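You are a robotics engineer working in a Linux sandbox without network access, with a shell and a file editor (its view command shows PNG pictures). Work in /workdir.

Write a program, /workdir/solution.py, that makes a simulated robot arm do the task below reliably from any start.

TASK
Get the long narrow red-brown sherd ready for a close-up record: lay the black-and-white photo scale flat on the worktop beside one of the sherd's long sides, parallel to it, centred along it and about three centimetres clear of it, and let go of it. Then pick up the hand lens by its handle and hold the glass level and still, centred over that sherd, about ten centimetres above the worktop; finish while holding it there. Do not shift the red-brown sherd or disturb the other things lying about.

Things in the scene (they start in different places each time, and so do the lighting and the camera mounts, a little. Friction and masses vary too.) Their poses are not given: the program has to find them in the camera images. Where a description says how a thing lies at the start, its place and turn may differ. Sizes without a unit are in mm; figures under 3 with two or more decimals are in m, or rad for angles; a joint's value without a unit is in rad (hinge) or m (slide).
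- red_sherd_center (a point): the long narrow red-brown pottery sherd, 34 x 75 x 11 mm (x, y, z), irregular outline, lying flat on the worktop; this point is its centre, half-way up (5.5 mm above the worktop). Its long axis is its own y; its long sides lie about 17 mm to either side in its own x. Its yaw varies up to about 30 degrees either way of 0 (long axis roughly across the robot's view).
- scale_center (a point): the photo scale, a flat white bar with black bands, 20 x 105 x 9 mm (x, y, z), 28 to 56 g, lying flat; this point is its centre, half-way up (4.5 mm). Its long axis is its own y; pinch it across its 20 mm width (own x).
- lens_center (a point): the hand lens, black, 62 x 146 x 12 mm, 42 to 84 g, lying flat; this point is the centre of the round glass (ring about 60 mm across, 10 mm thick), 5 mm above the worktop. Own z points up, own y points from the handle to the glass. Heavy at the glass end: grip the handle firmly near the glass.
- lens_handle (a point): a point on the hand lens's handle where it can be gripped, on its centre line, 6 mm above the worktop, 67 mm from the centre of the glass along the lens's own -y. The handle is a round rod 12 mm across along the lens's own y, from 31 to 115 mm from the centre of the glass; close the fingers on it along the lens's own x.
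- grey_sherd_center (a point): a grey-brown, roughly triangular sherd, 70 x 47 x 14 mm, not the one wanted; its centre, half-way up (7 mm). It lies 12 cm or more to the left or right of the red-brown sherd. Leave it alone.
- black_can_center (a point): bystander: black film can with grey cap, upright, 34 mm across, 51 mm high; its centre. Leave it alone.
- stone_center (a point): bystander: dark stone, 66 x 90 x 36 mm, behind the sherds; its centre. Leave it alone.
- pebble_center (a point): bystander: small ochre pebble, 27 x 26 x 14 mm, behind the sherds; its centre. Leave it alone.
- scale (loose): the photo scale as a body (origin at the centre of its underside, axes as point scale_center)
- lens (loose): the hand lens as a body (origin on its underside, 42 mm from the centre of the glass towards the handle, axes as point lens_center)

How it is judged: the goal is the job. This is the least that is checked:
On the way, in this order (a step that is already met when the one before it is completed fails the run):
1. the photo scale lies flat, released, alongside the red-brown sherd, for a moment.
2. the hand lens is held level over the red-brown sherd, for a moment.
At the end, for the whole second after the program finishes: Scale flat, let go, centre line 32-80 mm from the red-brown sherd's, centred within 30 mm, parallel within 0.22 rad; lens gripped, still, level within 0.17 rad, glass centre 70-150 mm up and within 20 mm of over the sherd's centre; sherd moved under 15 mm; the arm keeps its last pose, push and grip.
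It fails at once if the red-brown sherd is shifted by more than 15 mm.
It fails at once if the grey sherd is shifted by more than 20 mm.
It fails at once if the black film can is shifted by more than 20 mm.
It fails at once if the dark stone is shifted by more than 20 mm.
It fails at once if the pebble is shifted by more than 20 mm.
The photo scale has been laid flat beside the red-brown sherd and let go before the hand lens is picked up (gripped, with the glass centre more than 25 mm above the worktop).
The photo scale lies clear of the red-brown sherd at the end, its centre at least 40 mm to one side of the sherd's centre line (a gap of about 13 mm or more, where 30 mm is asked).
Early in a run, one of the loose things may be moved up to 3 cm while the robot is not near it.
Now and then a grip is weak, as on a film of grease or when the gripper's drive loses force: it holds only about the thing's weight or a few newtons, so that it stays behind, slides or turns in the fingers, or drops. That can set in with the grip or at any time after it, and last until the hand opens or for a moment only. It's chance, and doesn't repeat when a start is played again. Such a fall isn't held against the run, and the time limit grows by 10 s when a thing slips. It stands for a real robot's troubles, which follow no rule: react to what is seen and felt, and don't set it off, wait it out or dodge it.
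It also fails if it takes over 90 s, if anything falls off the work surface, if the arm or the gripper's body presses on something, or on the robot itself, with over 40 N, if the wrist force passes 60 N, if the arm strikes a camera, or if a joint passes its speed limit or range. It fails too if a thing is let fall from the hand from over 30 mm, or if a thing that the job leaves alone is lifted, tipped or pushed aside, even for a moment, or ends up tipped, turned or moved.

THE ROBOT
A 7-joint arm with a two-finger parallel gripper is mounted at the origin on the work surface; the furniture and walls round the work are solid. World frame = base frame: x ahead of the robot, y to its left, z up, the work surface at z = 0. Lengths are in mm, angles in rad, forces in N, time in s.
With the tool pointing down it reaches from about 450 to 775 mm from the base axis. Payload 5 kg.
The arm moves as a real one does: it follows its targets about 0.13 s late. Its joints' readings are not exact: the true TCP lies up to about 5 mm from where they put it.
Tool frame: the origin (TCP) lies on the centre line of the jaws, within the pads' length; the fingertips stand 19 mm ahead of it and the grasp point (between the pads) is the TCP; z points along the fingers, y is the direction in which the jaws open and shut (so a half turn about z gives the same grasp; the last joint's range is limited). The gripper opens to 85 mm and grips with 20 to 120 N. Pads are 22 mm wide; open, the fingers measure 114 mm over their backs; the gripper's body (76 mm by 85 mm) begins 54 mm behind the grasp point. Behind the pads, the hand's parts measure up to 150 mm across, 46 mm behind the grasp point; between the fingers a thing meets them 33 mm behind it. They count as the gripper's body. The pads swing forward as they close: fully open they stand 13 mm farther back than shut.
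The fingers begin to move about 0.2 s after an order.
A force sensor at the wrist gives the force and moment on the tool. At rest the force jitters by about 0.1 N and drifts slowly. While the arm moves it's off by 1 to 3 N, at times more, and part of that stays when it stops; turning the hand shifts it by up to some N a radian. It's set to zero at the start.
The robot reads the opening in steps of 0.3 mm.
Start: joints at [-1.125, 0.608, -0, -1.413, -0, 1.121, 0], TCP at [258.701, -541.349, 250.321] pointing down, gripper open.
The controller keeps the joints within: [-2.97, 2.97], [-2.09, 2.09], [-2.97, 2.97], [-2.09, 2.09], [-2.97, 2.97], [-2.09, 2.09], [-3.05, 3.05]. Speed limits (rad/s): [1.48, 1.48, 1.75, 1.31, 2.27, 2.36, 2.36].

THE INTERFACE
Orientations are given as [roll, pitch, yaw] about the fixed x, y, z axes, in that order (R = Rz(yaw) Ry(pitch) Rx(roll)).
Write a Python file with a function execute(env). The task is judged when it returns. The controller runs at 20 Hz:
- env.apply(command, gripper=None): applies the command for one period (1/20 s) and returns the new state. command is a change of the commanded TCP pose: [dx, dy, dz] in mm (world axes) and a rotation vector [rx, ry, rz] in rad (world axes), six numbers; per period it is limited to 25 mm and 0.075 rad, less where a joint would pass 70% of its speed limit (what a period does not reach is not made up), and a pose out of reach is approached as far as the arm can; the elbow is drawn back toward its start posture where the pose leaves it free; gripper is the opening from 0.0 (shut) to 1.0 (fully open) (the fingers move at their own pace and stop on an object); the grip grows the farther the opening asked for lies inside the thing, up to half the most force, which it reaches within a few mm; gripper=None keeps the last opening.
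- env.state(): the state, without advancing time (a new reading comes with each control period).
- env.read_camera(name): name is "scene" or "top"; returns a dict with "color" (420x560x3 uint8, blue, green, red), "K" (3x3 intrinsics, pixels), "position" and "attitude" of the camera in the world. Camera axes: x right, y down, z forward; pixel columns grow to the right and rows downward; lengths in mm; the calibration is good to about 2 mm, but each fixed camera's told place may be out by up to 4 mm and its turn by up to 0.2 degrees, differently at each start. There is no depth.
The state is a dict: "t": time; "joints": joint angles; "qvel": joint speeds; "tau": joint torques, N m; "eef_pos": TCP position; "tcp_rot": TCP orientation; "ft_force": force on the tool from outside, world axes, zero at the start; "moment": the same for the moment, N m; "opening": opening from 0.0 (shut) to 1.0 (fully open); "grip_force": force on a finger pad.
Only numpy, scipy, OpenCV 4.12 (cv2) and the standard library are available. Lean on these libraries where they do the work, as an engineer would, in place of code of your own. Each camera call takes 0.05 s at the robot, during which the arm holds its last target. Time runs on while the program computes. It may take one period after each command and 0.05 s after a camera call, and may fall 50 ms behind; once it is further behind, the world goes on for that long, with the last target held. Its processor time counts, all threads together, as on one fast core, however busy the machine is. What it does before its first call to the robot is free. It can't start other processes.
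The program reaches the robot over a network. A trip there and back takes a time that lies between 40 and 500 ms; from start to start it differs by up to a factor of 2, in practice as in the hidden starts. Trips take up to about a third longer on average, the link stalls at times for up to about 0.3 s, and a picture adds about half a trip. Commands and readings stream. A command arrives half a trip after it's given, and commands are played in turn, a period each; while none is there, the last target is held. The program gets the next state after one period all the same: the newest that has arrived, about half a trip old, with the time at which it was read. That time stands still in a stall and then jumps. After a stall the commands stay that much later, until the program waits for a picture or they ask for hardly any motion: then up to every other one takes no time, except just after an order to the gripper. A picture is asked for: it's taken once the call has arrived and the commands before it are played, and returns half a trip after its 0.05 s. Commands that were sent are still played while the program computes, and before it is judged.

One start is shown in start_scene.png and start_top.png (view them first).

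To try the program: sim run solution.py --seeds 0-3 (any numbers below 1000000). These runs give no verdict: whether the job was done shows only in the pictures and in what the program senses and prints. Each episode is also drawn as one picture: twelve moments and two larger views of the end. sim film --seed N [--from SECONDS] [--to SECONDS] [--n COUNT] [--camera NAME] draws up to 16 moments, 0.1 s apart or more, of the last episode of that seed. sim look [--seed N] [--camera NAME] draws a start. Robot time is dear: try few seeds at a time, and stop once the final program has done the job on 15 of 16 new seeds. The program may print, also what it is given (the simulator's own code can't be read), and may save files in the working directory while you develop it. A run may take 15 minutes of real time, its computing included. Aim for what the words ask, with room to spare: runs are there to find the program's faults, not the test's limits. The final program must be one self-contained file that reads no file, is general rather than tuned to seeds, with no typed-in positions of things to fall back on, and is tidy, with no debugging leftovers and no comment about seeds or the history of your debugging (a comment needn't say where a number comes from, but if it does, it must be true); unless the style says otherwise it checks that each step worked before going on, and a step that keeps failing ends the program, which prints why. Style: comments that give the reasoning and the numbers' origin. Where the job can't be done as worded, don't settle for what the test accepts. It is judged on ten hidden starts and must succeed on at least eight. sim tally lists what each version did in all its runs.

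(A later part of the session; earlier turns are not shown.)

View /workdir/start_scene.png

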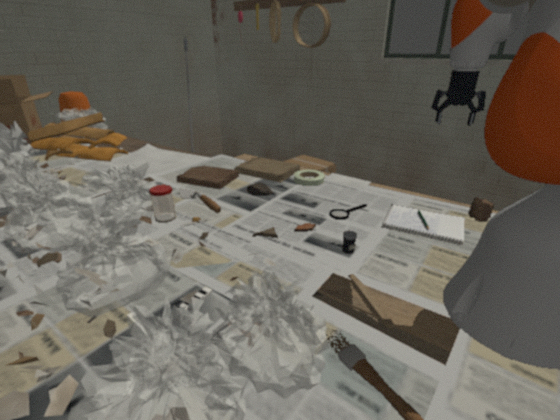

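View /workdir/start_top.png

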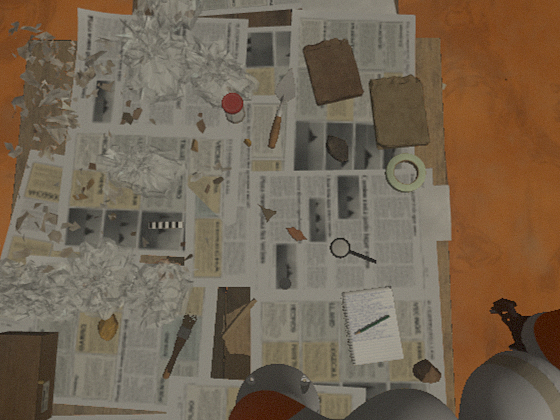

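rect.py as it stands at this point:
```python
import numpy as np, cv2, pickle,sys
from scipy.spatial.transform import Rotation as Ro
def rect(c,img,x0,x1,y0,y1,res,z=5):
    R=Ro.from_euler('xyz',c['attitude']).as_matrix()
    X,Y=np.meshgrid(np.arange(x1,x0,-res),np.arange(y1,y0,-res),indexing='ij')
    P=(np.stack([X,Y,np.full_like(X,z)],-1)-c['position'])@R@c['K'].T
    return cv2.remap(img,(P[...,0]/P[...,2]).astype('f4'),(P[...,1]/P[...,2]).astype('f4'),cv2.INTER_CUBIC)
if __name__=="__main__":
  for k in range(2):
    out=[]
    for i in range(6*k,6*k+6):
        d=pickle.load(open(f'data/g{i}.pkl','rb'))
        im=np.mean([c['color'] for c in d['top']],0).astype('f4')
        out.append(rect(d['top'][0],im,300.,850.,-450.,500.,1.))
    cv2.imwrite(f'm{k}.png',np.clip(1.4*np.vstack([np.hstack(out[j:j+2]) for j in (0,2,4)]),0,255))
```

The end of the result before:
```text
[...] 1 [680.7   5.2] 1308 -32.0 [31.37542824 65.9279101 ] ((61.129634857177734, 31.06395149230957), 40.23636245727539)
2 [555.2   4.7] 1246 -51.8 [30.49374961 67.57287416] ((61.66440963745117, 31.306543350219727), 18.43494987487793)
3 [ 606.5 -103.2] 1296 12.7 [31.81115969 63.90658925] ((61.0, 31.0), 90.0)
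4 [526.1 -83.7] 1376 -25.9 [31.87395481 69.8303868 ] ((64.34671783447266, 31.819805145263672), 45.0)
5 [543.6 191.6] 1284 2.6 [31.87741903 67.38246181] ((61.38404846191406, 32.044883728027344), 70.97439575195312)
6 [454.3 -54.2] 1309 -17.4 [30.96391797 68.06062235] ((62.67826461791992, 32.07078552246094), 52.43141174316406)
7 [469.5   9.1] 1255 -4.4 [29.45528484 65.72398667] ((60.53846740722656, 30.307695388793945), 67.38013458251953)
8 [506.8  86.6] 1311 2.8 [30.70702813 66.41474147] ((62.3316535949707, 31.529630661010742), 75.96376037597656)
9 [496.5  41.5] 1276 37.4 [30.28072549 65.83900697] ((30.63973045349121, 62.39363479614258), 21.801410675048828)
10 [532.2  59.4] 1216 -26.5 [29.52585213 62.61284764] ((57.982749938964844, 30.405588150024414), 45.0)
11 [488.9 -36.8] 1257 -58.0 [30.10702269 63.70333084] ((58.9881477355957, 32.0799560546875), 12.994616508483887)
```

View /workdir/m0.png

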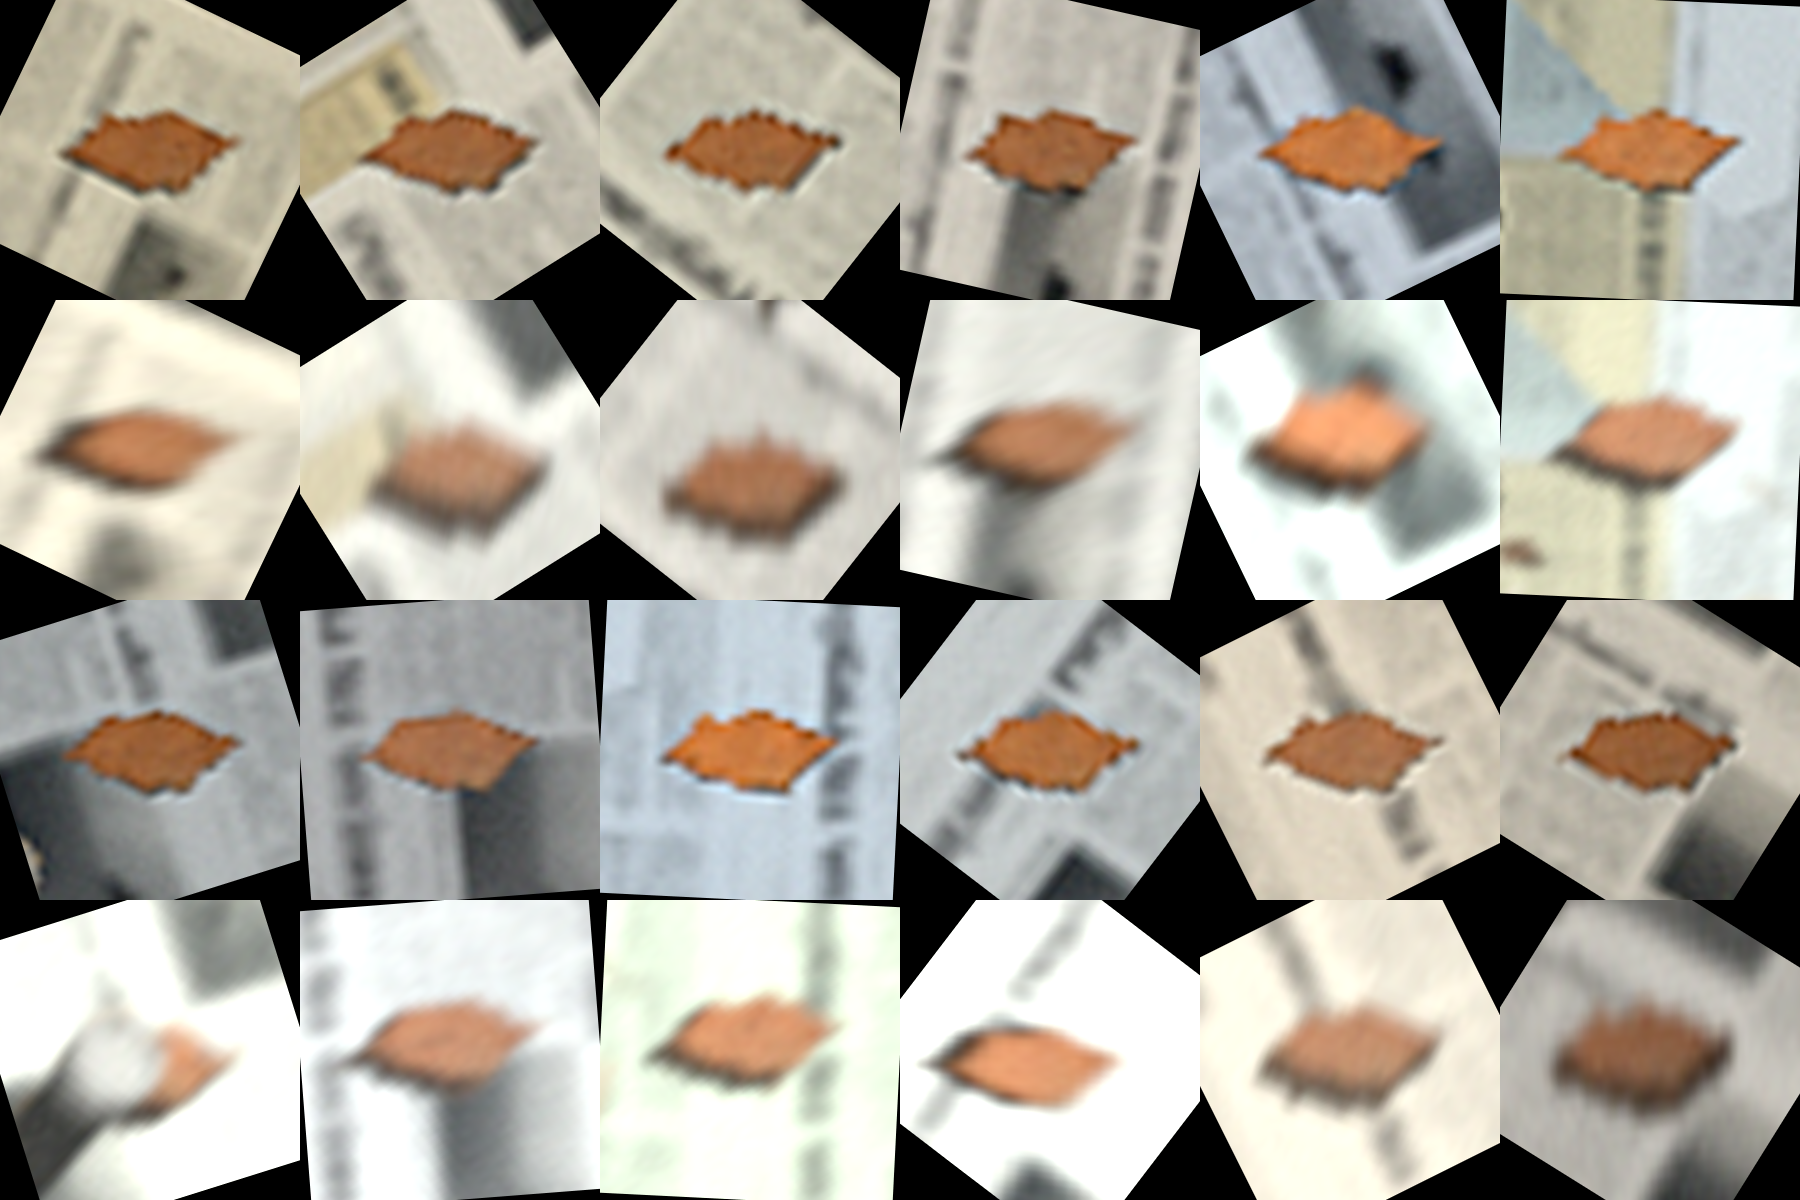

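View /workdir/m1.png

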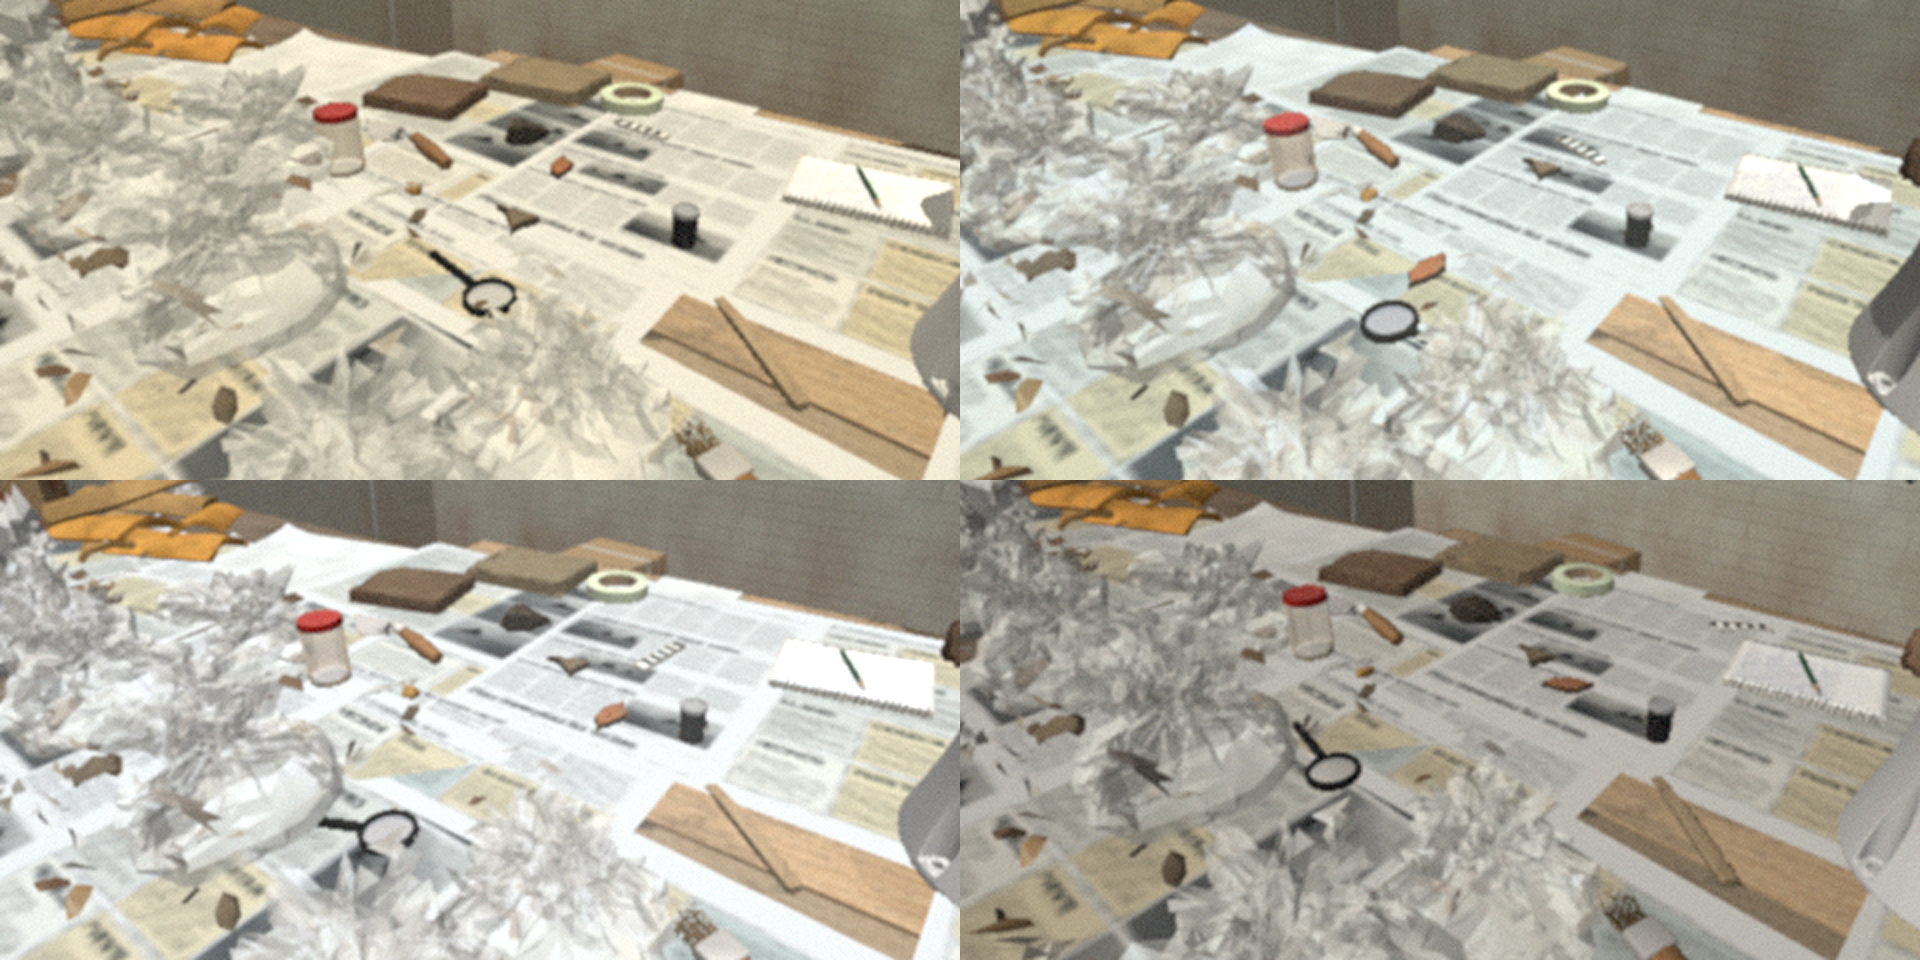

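```bash
cd /workdir; cat > z2.py <<'E'
from rect import *
out=[]
for i,(a,b) in {0:((605,-275),(530,220)),1:((510,378),(490,-315)),8:((555,390),(455,-325)),7:((495,-180),(570,335)),10:((605,-255),(560,280))}.items():
    d=pickle.load(open(f'data/g{i}.pkl','rb'))
    im=d['top'][0]['color'].astype('f4')
    out.append(np.vstack([rect(d['top'][0],im,c[0]-90.,c[0]+90.,c[1]-90.,c[1]+90.,.5,9) for c in(a,b)]))
    print(np.std([c['color'] for c in d['top']],0,ddof=1).mean(),[c['color'].mean().round(1) for c in d['top']],[c['color'].mean().round(1) for c in d['scene']])
cv2.imwrite('m0.png',np.clip(1.3*np.hstack(out),0,255).astype('u1'))
E
python3 z2.py
cat > probe.py <<'E'
import numpy as np
def execute(env):
    def p(s,tag=''): print(tag,round(s['t'],2),s['eef_pos'].round(2),s['ft_force'].round(1),round(s['opening']*85,1),round(s['grip_force'],1),np.abs(s['qvel']).max().round(3))
    s=env.state(); c=s['eef_pos'].copy()
    def go(t,n,g=None):
        nonlocal c
        d=np.array(t)-c; u=np.linspace(0,1,n+1); u=u*u*(3-2*u)
        for k in np.diff(u): s=env.apply([*(d*k),0,0,0],g)
        c=np.array(t,float)
    go([440,-200,100],40,45/85)
    for i in range(16):
        s=env.apply([0]*6)
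        if i%2: p(s)
    go([440,-200,26],20)
    for i in range(14): s=env.apply([0]*6)
    p(s,'low'); f0=s['ft_force'][2]
    for i in range(200):
        dz=-.15; c[2]+=dz
        s=env.apply([0,0,dz,0,0,0])
        if i%6==0 or s['ft_force'][2]-f0>.7: p(s,round(c[2],2))
        if s['ft_force'][2]-f0>6:break
    for i in range(16): p(env.apply([0]*6),round(c[2],2))
    go([440,-200,60],10)
    for i in range(24):
        s=env.apply([0]*6,0.)
        if i%2: p(s)
    print(s['joints'],s['tcp_rot'])
E
sim run probe.py --seeds 0
```

View /workdir/m0.png

```text
2.6522392060615703 [np.float64(94.4), np.float64(94.4), np.float64(94.4), np.float64(94.4)] [np.float64(110.1), np.float64(110.0), np.float64(110.0), np.float64(110.1)]
2.5762299764040133 [np.float64(99.0), np.float64(99.0), np.float64(99.0), np.float64(99.0)] [np.float64(113.7), np.float64(113.7), np.float64(113.7), np.float64(113.7)]
2.5263964236269008 [np.float64(103.5), np.float64(103.5), np.float64(103.5), np.float64(103.5)] [np.float64(115.4), np.float64(115.4), np.float64(115.4), np.float64(115.4)]
2.659035408148272 [np.float64(89.1), np.float64(89.1), np.float64(89.1), np.float64(89.1)] [np.float64(118.2), np.float64(118.2), np.float64(118.2), np.float64(118.2)]
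2.55447980267666 [np.float64(103.0), np.float64(103.0), np.float64(103.0), np.float64(103.0)] [np.float64(116.5), np.float64(116.5), np.float64(116.5), np.float64(116.5)]
seed 0: ran (11.23 s)
  peaks (forces smoothed over 0.04 s; joint_speed as a share of its limit): {'wrist_N': 52.94, 'joint_speed': 0.36}
  printed:
     2.0 [ 431.19 -216.82  107.4 ] [ 0.1  0.8 -0.5] 44.9 0.0 0.273
     2.11 [ 436.48 -206.67  102.96] [ 0.2  1.2 -0.6] 44.9 0.0 0.174
     2.21 [ 439.01 -201.79  100.82] [-0.7  1.1 -0.3] 44.9 0.0 0.076
     2.28 [ 439.68 -200.53  100.25] [-0.4  0.6 -0.1] 44.9 0.0 0.031
     2.4 [ 439.94 -200.07  100.04] [-0.5  0.3 -0.4] 44.9 0.0 0.011
     2.5 [ 439.99 -200.02  100.01] [-0.5  0.1 -0.2] 44.9 0.0 0.01
     2.57 [ 439.99 -200.    100.  ] [-0.4 -0.  -0.4] 44.9 0.0 0.009
     2.67 [ 440.   -199.99  100.  ] [-0.4  0.1 -0.4] 44.9 0.0 0.005
    low 4.38 [ 439.99 -200.     26.  ] [-0.   0.3 -0.1] 44.9 0.0 0.004
    25.85 4.46 [ 440.   -199.99   26.  ] [-0.1  0.4 -0. ] 44.9 0.0 0.007
    24.95 4.77 [ 439.99 -200.     25.84] [-0.2  0.2 -0.2] 44.9 0.0 0.004
    24.05 5.06 [ 440. -200.   25.] [-0.1  0.2 -0.4] 44.9 0.0 0.007
    23.15 5.33 [ 439.99 -199.99   24.21] [-0.2  0.1 -0.3] 44.9 0.0 0.004
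    22.25 5.66 [ 440.   -200.     23.26] [-0.1  0.  -0.2] 44.9 0.0 0.008
    21.35 5.96 [ 440.   -200.     22.36] [-0.1  0.1 -0.4] 44.9 0.0 0.01
    20.45 6.26 [ 440.   -199.99   21.45] [-0.1  0.1 -0.3] 44.9 0.0 0.009
    19.55 6.55 [ 439.99 -199.99   20.63] [-0.2  0.  -0.1] 44.9 0.0 0.006
    18.65 6.87 [ 439.99 -199.99   19.67] [-0.4  0.5 -0.2] 44.9 0.0 0.006
    17.75 7.16 [ 440.   -200.     18.81] [-0.7  1.   4.1] 44.9 2.0 0.005
    17.6 7.21 [ 440.05 -199.99   18.74] [-2.2  1.5 10.1] 44.9 5.1 0.006
    17.6 7.27 [ 440.08 -199.99   18.65] [-3.5  2.3 16.1] 44.9 8.2 0.006
    17.6 7.31 [ 440.11 -200.     18.6 ] [-4.1  2.6 20.7] 44.9 10.5 0.005
    17.6 7.35 [ 440.12 -199.99   18.55] [-5.4  3.3 27.1] 44.9 13.5 0.006
    17.6 7.4 [ 440.13 -200.     18.49] [-6.9  3.7 33.9] 44.9 17.0 0.009
    17.6 7.46 [ 440.15 -200.01   18.44] [-8.5  4.5 41.9] 44.9 21.0 0.004
    17.6 7.51 [ 440.16 -200.01   18.4 ] [-9.6  5.2 47.3] 44.9 23.8 0.005
    17.6 7.56 [ 440.16 -200.     18.39] [-9.9  5.3 49.7] 44.9 25.0 0.006
    17.6 7.61 [ 440.18 -200.01   18.38] [-10.2   5.6  50.7] 44.9 25.5 0.004
    17.6 7.62 [ 440.18 -200.02   18.38] [-10.3   5.6  50.7] 44.9 25.5 0.004
    17.6 7.66 [ 440.18 -200.01   18.38] [-10.3   5.7  51. ] 44.9 25.7 0.005
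    17.6 7.72 [ 440.18 -200.01   18.38] [-10.2   5.7  51.3] 44.9 25.7 0.004
    17.6 7.82 [ 440.17 -200.01   18.37] [-10.4   5.8  51.4] 44.9 25.8 0.005
    17.6 7.84 [ 440.17 -200.01   18.37] [-10.4   5.6  51.5] 44.9 25.8 0.005
    17.6 7.89 [ 440.18 -200.01   18.38] [-10.3   5.6  51.4] 44.9 25.8 0.005
    17.6 7.95 [ 440.18 -200.     18.37] [-10.3   5.7  51.4] 44.9 25.8 0.005
    17.6 8.0 [ 440.18 -200.01   18.37] [-10.4   5.8  51.4] 44.9 25.8 0.003
     8.58 [ 439.97 -200.     36.88] [-0.1  0.1 -1.2] 44.9 0.0 0.252
     8.71 [ 440.1  -200.05   50.7 ] [-0.  -0.5  1.1] 44.9 0.0 0.203
     8.78 [ 440.15 -200.07   56.27] [0.6 0.1 1.1] 44.9 0.0 0.11
     8.91 [ 440.09 -200.03   59.46] [-0.2 -0.   0.1] 44.9 0.0 0.021
     8.98 [ 440.04 -200.     59.83] [-0.4 -0.1 -0. ] 39.0 0.0 0.006
     9.1 [ 440.01 -200.     59.97] [-0.5 -0.  -0.3] 21.9 0.0 0.003
     9.21 [ 440. -200.   60.] [-0.6 -0.2 -0.3] 5.6 0.0 0.005
     9.31 [ 439.99 -200.     59.99] [-0.4 -0.3 -0.1] 0.0 0.0 0.003
     9.38 [ 439.99 -200.     59.99] [-0.3  0.  -0.3] 0.0 0.0 0.005
     9.45 [ 440.   -199.99   60.  ] [-0.4 -0.1 -0.2] 0.0 0.0 0.004
     9.6 [ 440.   -199.99   60.  ] [-0.4 -0.2 -0.1] 0.0 0.0 0.004
     9.71 [ 440.   -199.99   60.  ] [-0.4 -0.1 -0.2] 0.0 0.0 0.004
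    [-0.43079415  0.70447194  0.00529177 -1.8805494  -0.00647697  0.55659057
      0.70373881] [-3.14159042e+00  5.70376075e-06 -1.12500148e+00]
seed 0 drawn, picture: /workdir/pics/film_13_0.png
1 run
```

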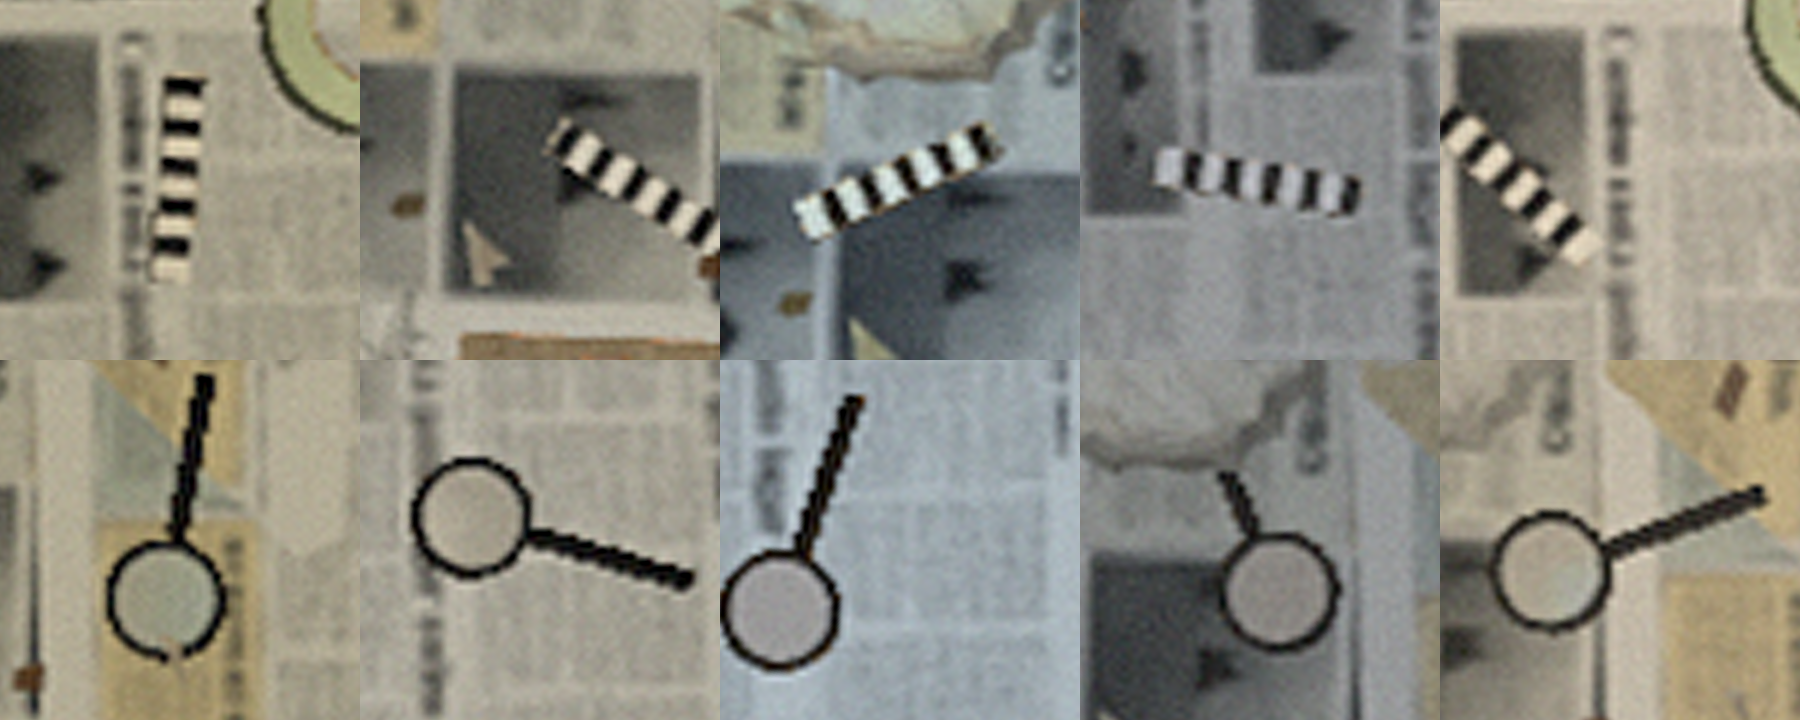

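```bash
cd /workdir; cat > p1.py <<'E'
"""Lay the photo scale beside the red-brown sherd, then hold the hand lens over the sherd.

Units are mm, rad, N and s.  The top camera finds things on the worktop, the fingertips
feel for the worktop's height, and the oblique scene camera checks the lens in the hand.
"""
from collections import namedtuple

import cv2
import numpy as np
from scipy import ndimage, optimize
from scipy.spatial.transform import Rotation

cv2.setNumThreads(1)

# Sizes from the task description.
SHERD_HALF_WIDTH, SHERD_HALF_LENGTH, SHERD_TOP = 17.0, 37.5, 11.0
SCALE_WIDTH, SCALE_LENGTH, SCALE_TOP = 20.0, 105.0, 9.0
RING_RADIUS, RING_THICKNESS, ROD_WIDTH, ROD_END = 31.0, 10.0, 12.0, 115.0
CAN_RADIUS, CAN_TOP = 17.0, 51.0
GAP, HOLD_HEIGHT = 30.0, 100.0


class Failure(Exception):
    """A step could not be done; the message says why."""


# A thing lying flat: its place (x, y) and the heading of its long axis.
Flat = namedtuple("Flat", "xy heading")


def unit(angle):
    return np.array([np.cos(angle), np.sin(angle)])


def wrap(angle, period=2 * np.pi):
    return (angle + period / 2) % period - period / 2


def bearing(xy):
    return np.arctan2(xy[1], xy[0])


def place(local, xy, heading):
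    """World (x, y) of points given as (along, across) a thing's long axis."""
    return xy + np.asarray(local) @ np.array([unit(heading), unit(heading + np.pi / 2)])


def at_height(xy, z):
    xy = np.asarray(xy, float)
    return np.concatenate([xy, np.broadcast_to(z, xy.shape[:-1])[..., None]], -1)


def lattice(first, second):
    return np.stack(np.meshgrid(first, second, indexing="ij"), -1).astype(float)


# ---------------------------------------------------------------- seeing

# The part of the worktop that is searched: all the arm can reach in front of it, in
# cells a little finer than the top camera's 3 mm pixels.
CELL = 2.0
GRID = lattice(np.arange(230, 850, CELL), np.arange(-560, 560, CELL))
GRID_RADIUS = np.linalg.norm(GRID, axis=-1)
IN_REACH = (GRID_RADIUS > 400) & (GRID_RADIUS < 790)


class View:
    """One picture, scaled so that newspaper is white (1, 1, 1) whatever the lighting."""

    def __init__(self, shot):
        self.K = np.asarray(shot["K"], float)
        self.eye = np.asarray(shot["position"], float)
        self.axes = Rotation.from_euler("xyz", shot["attitude"]).as_matrix()
        image = shot["color"].astype(np.float32)
        samples = self.sample(image, GRID[::5, ::5], 0.0)[IN_REACH[::5, ::5]]
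        # Most of the worktop is paper; this rank lies above the print and below glints.
        paper = np.percentile(samples, 75, axis=0).astype(np.float32)
        self.colour = image / paper
        self.grey = self.colour.mean(axis=2)
        # In logarithms a contrast is the same in shadow as in light.
        self.shade = np.log(np.clip(self.grey, 0.1, 1.3))

    def project(self, points):
        p = (points - self.eye) @ (self.axes @ self.K.T)
        return p[..., :2] / p[..., 2:]

    def sample(self, image, xy, z):
        """The image's values at the world points (xy, z); xy is a 2-D array of points."""
        pixels = self.project(at_height(xy, z)).astype(np.float32)
        return cv2.remap(image, pixels, None, cv2.INTER_LINEAR, borderMode=cv2.BORDER_REPLICATE)


def pattern(*parts):
    """Points and weights from (points, weight) parts; each part counts by its mean."""
    points = [p.reshape(-1, 2) for p, _ in parts]
    weights = [np.full(len(p), w / len(p)) for p, (_, w) in zip(points, parts)]
    return np.vstack(points), np.concatenate(weights)


def circle(radius, count=48):
    return radius * unit(np.linspace(0, 2 * np.pi, count, endpoint=False)).T


def bands(centres):
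    return lattice(np.add.outer(centres, [-3, -1, 1, 3]).ravel(), np.linspace(-9, 9, 10))


# Light parts weigh plus and black parts minus, so a match scores the log contrast.
# As measured in the pictures, the scale's five black bands are 10 mm wide and 20 mm apart,
# starting at one end, and the lens's ring is about 5 mm wide.
SCALE_PATTERN = pattern((bands([-35, -15, 5, 25, 45]), 1), (bands([-45, -25, -5, 15, 35]), -1))
RING_PATTERN = pattern((circle(22), 0.6), (circle(35), 0.4), (circle(28.5), -1))
ROD_STATIONS = -np.arange(36, ROD_END - 2, 2)
ROD_PATTERN = pattern((lattice(ROD_STATIONS, [-11, -9, 9, 11]), 1),
                      (lattice(ROD_STATIONS, [-4, -2, 0, 2, 4]), -1))
LENS_PATTERN = pattern((circle(22), 0.3), (circle(35), 0.2), (circle(28.5), -0.5),
                       (lattice(ROD_STATIONS, [-11, -9, 9, 11]), 0.5),
                       (lattice(ROD_STATIONS, [-4, -2, 0, 2, 4]), -0.5))


def response(plan, shape, heading):
    """A pattern's score at every cell of a plan view, for one heading."""
    cells = np.rint(place(shape[0], 0.0, heading) / CELL).astype(int)
    half = np.abs(cells).max()
    kernel = np.zeros((2 * half + 1, 2 * half + 1), np.float32)
    np.add.at(kernel, tuple((cells + half).T), shape[1])
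    return cv2.filter2D(plan, -1, kernel)


def score(view, shape, xy, heading, z):
    return float(view.sample(view.shade, place(shape[0], xy, heading)[None], z)[0] @ shape[1])


def refine(view, shape, xy, heading, z):
    """Climb to the best match near a coarse one.  Returns (score, Flat)."""
    lever = 40.0  # makes a turn comparable with a shift in mm

    def cost(p):
        return -score(view, shape, xy + p[:2], heading + p[2] / lever, z)

    best = optimize.minimize(cost, np.zeros(3), method="Nelder-Mead", options={
        "initial_simplex": np.vstack([np.zeros(3), 2 * np.eye(3)]), "xatol": 0.1, "fatol": 1e-3})
    return -best.fun, Flat(xy + best.x[:2], heading + best.x[2] / lever)


def find_scale(view, allowed):
    """The scale's best match among the allowed cells, as (score, Flat)."""
    plan = view.sample(view.shade, GRID, SCALE_TOP)
    matches = []
    for heading in np.radians(np.arange(0, 180, 10)):
        scores = np.where(allowed, response(plan, SCALE_PATTERN, heading), 0)
        # Turned end for end the pattern is its own negative, so one pass tries both ways.
        matches.append((scores.max(), GRID.reshape(-1, 2)[scores.argmax()], heading))
        matches.append((-scores.min(), GRID.reshape(-1, 2)[scores.argmin()], heading + np.pi))
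    matches.sort(key=lambda m: -m[0])
    return max((refine(view, SCALE_PATTERN, xy, heading, SCALE_TOP)
                for _, xy, heading in matches[:4]), key=lambda m: m[0])


def find_lens(view, allowed):
    """The lens's best match as (score, Flat): glass centre, heading from handle to glass."""
    z = 7.0  # the outline of ring and rod lies a little above their mid-height
    rings = np.where(allowed, response(view.sample(view.shade, GRID, z), RING_PATTERN, 0.0), 0)
    peaks = (rings == ndimage.maximum_filter(rings, 9)) & allowed
    headings = np.radians(np.arange(0, 360, 3))
    rods = np.array([place(ROD_PATTERN[0], 0.0, heading) for heading in headings])
    matches = []
    # Crumpled paper can hide part of the ring, so weaker rings get their handle tried too.
    for k in np.argsort(-rings[peaks])[:12]:
        xy = GRID[peaks][k]
        handles = view.sample(view.shade, xy + rods, z) @ ROD_PATTERN[1]
        matches.append((rings[peaks][k] + 0.5 * handles.max(), xy, headings[handles.argmax()]))
    _, xy, heading = max(matches, key=lambda m: m[0])
    return refine(view, LENS_PATTERN, xy, heading, z)


def find_sherd(view, allowed):
    """The reddest patch of the sherd's size and shape, as (area, Flat), or None."""
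    blue, green, red = cv2.split(view.sample(view.colour, GRID, SHERD_TOP - 1))
    redness = (red - green) / (red + green + blue + 0.1)
    labels, _ = ndimage.label(redness > 0.075)
    best = None
    for k, box in enumerate(ndimage.find_objects(labels), 1):
        patch = labels[box] == k
        area = patch.sum() * CELL ** 2
        # The outline is nearly a rhombus, filling a little over half of its 34 x 75 box.
        if not 900 < area < 2100 or not allowed[box][patch].any():
            continue
        points = GRID[box][patch]
        spread, axes = np.linalg.eigh(np.cov(points.T))
        width, length = np.ptp(points @ axes, axis=0)
        tint = np.median(redness[box][patch])
        if 22 < width < 46 and 52 < length < 86 and (best is None or tint > best[0]):
            best = tint, area, Flat(points.mean(axis=0), bearing(axes[:, 1]))
    return best and best[1:]


def find_brown_things(view):
    """Cells covered by sherds, stones or the pebble: darker than paper, and warm in hue."""
    plan = cv2.blur(view.sample(view.colour, GRID, SHERD_TOP), (3, 3))
    grey = plan.mean(axis=2)
    warmth = (plan[..., 2] - plan[..., 0]) / (3 * grey + 0.05)
    # Yellowed newsprint is warm too, but it is nearly as light as white paper.
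    brown = ((warmth > 0.07) & (grey < 0.7)) | (warmth > 0.22)
    return ndimage.binary_opening(brown, np.ones((3, 3)))


def find_can(scene):
    """Where the film can stands.  From above its cap is as grey as the print, so it is
    sought from the side: a black upright with lighter ground to either side of it."""
    spots = GRID[::2, ::2]
    sight = spots - scene.eye[:2]
    across = sight[..., ::-1] * [-1, 1] / np.linalg.norm(sight, axis=-1, keepdims=True)

    def column(offset, heights):
        return np.array([scene.sample(scene.shade, spots + offset * across, z) for z in heights])

    heights = (2, 12, 22, 32)
    body = np.concatenate([column(offset, heights) for offset in (-9, 0, 9)])
    around = [column(-26, heights), column(26, heights), column(0, [CAN_TOP]), column(0, [-20])]
    contrast = (np.mean([part.mean(axis=0) for part in around], axis=0)
                - 0.5 * (body.mean(axis=0) + body.max(axis=0)))
    contrast[(GRID_RADIUS[::2, ::2] < 280) | (GRID_RADIUS[::2, ::2] > 790)] = 0
    return contrast.max(), spots.reshape(-1, 2)[contrast.argmax()]
E
cat > t1.py <<'E'
from p1 import *
import pickle,time,sys,glob
fs=sys.argv[1:]
out=[]
for f in fs:
    d=pickle.load(open(f,'rb')); t=time.process_time()
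    v=View(d['top'][0]); s=View(d['scene'][0]); T=[time.process_time()-t]
    def tm(fn,*a):
        t=time.process_time(); r=fn(*a); T.append(time.process_time()-t); return r
    a=tm(find_scale,v,IN_REACH); b=tm(find_lens,v,IN_REACH); c=tm(find_sherd,v,IN_REACH); c2=find_sherd(s,IN_REACH); m=tm(find_brown_things,v); can=tm(find_can,s)
    far=lambda p:IN_REACH&(np.linalg.norm(GRID-p,axis=-1)>130)
    print(f,'scale %.2f (%.2f) lens %.2f (%.2f) can %.2f'%(a[0],find_scale(v,far(a[1].xy))[0],b[0],find_lens(v,far(b[1].xy))[0],can[0]),c and (c[0],round(np.degrees(wrap(c[1].heading-np.pi/2,np.pi)))),c and c2 and (c2[0],(c2[1].xy-c[1].xy).round(1)))
    im=np.clip(v.sample(v.colour,GRID,8)*190,0,255).astype('u1')
    im[m^ndimage.binary_erosion(m)]=(255,0,255)
    px=lambda p:tuple(np.rint((p-GRID[0,0])/CELL).astype(int)[::-1].tolist())
    cv2.polylines(im,[np.array([px(p) for p in place([[-55,-13],[55,-13],[55,13],[-55,13]],*a[1])])],1,(0,255,0))
    cv2.circle(im,px(b[1].xy),18,(0,255,255)); cv2.line(im,px(b[1].xy),px(place([-115,0],*b[1])),(0,255,255))
    if c: cv2.line(im,*[px(p) for p in place([[-50,0],[50,0]],*c[1])],(255,0,0))
    cv2.circle(im,px(can[1]),9,(0,0,255))
    im=im[::-1,::-1][:,40:-40].copy(); cv2.putText(im,f[5:-4],(5,15),0,.5,(0,0,255)); out.append(im)
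print(np.round(T,3))
while len(out)%4: out.append(out[0]*0)
for k in range(0,len(out),20):
    o=out[k:k+20]; cv2.imwrite(f'm{k//20}.png',np.vstack([np.hstack(o[j:j+4]) for j in range(0,len(o),4)]))
E
python3 t1.py data/g{0..11}.pkl
```

View /workdir/m0.png

View /workdir/pics/film_13_0.png

```text
data/g0.pkl scale 1.56 (0.43) lens 1.67 (0.38) can 1.58 (np.float64(1300.0), 27) (np.float64(1156.0), array([-3.1,  7.5]))
data/g1.pkl scale 1.49 (0.42) lens 1.78 (0.33) can 1.02 (np.float64(1300.0), -32) (np.float64(960.0), array([133.4,   1.3]))
data/g2.pkl scale 1.56 (0.49) lens 1.56 (0.48) can 0.65 (np.float64(1248.0), -52) (np.float64(1372.0), array([-12.3,  12.8]))
data/g3.pkl scale 1.56 (0.48) lens 1.74 (0.35) can 1.75 (np.float64(1268.0), 13) (np.float64(1260.0), array([-0.6,  7.9]))
data/g4.pkl scale 1.48 (0.43) lens 1.67 (0.41) can 1.78 (np.float64(1424.0), -26) (np.float64(1776.0), array([4.1, 3.5]))
data/g5.pkl scale 1.52 (0.48) lens 1.46 (0.38) can 1.09 (np.float64(1352.0), 3) (np.float64(1312.0), array([2.7, 2.7]))
data/g6.pkl scale 1.61 (0.48) lens 1.48 (0.24) can 0.94 (np.float64(1336.0), -17) None
data/g7.pkl scale 1.12 (0.39) lens 0.84 (0.23) can 1.01 (np.float64(1316.0), -5) (np.float64(1260.0), array([1.3, 4.6]))
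data/g8.pkl scale 1.49 (0.45) lens 1.73 (0.34) can 0.95 (np.float64(1380.0), 2) (np.float64(1336.0), array([2.9, 3.4]))
data/g9.pkl scale 1.46 (0.43) lens 1.57 (0.37) can 1.06 (np.float64(1328.0), 37) (np.float64(1264.0), array([-11.9,   6.5]))
data/g10.pkl scale 1.34 (0.39) lens 1.22 (0.30) can 0.68 (np.float64(1164.0), -26) (np.float64(932.0), array([-1.2,  2.2]))
data/g11.pkl scale 1.58 (0.60) lens 1.75 (0.45) can 1.43 (np.float64(1244.0), -57) (np.float64(1412.0), array([0.3, 6.4]))
[0.012 0.155 0.041 0.01  0.013 0.035]
```

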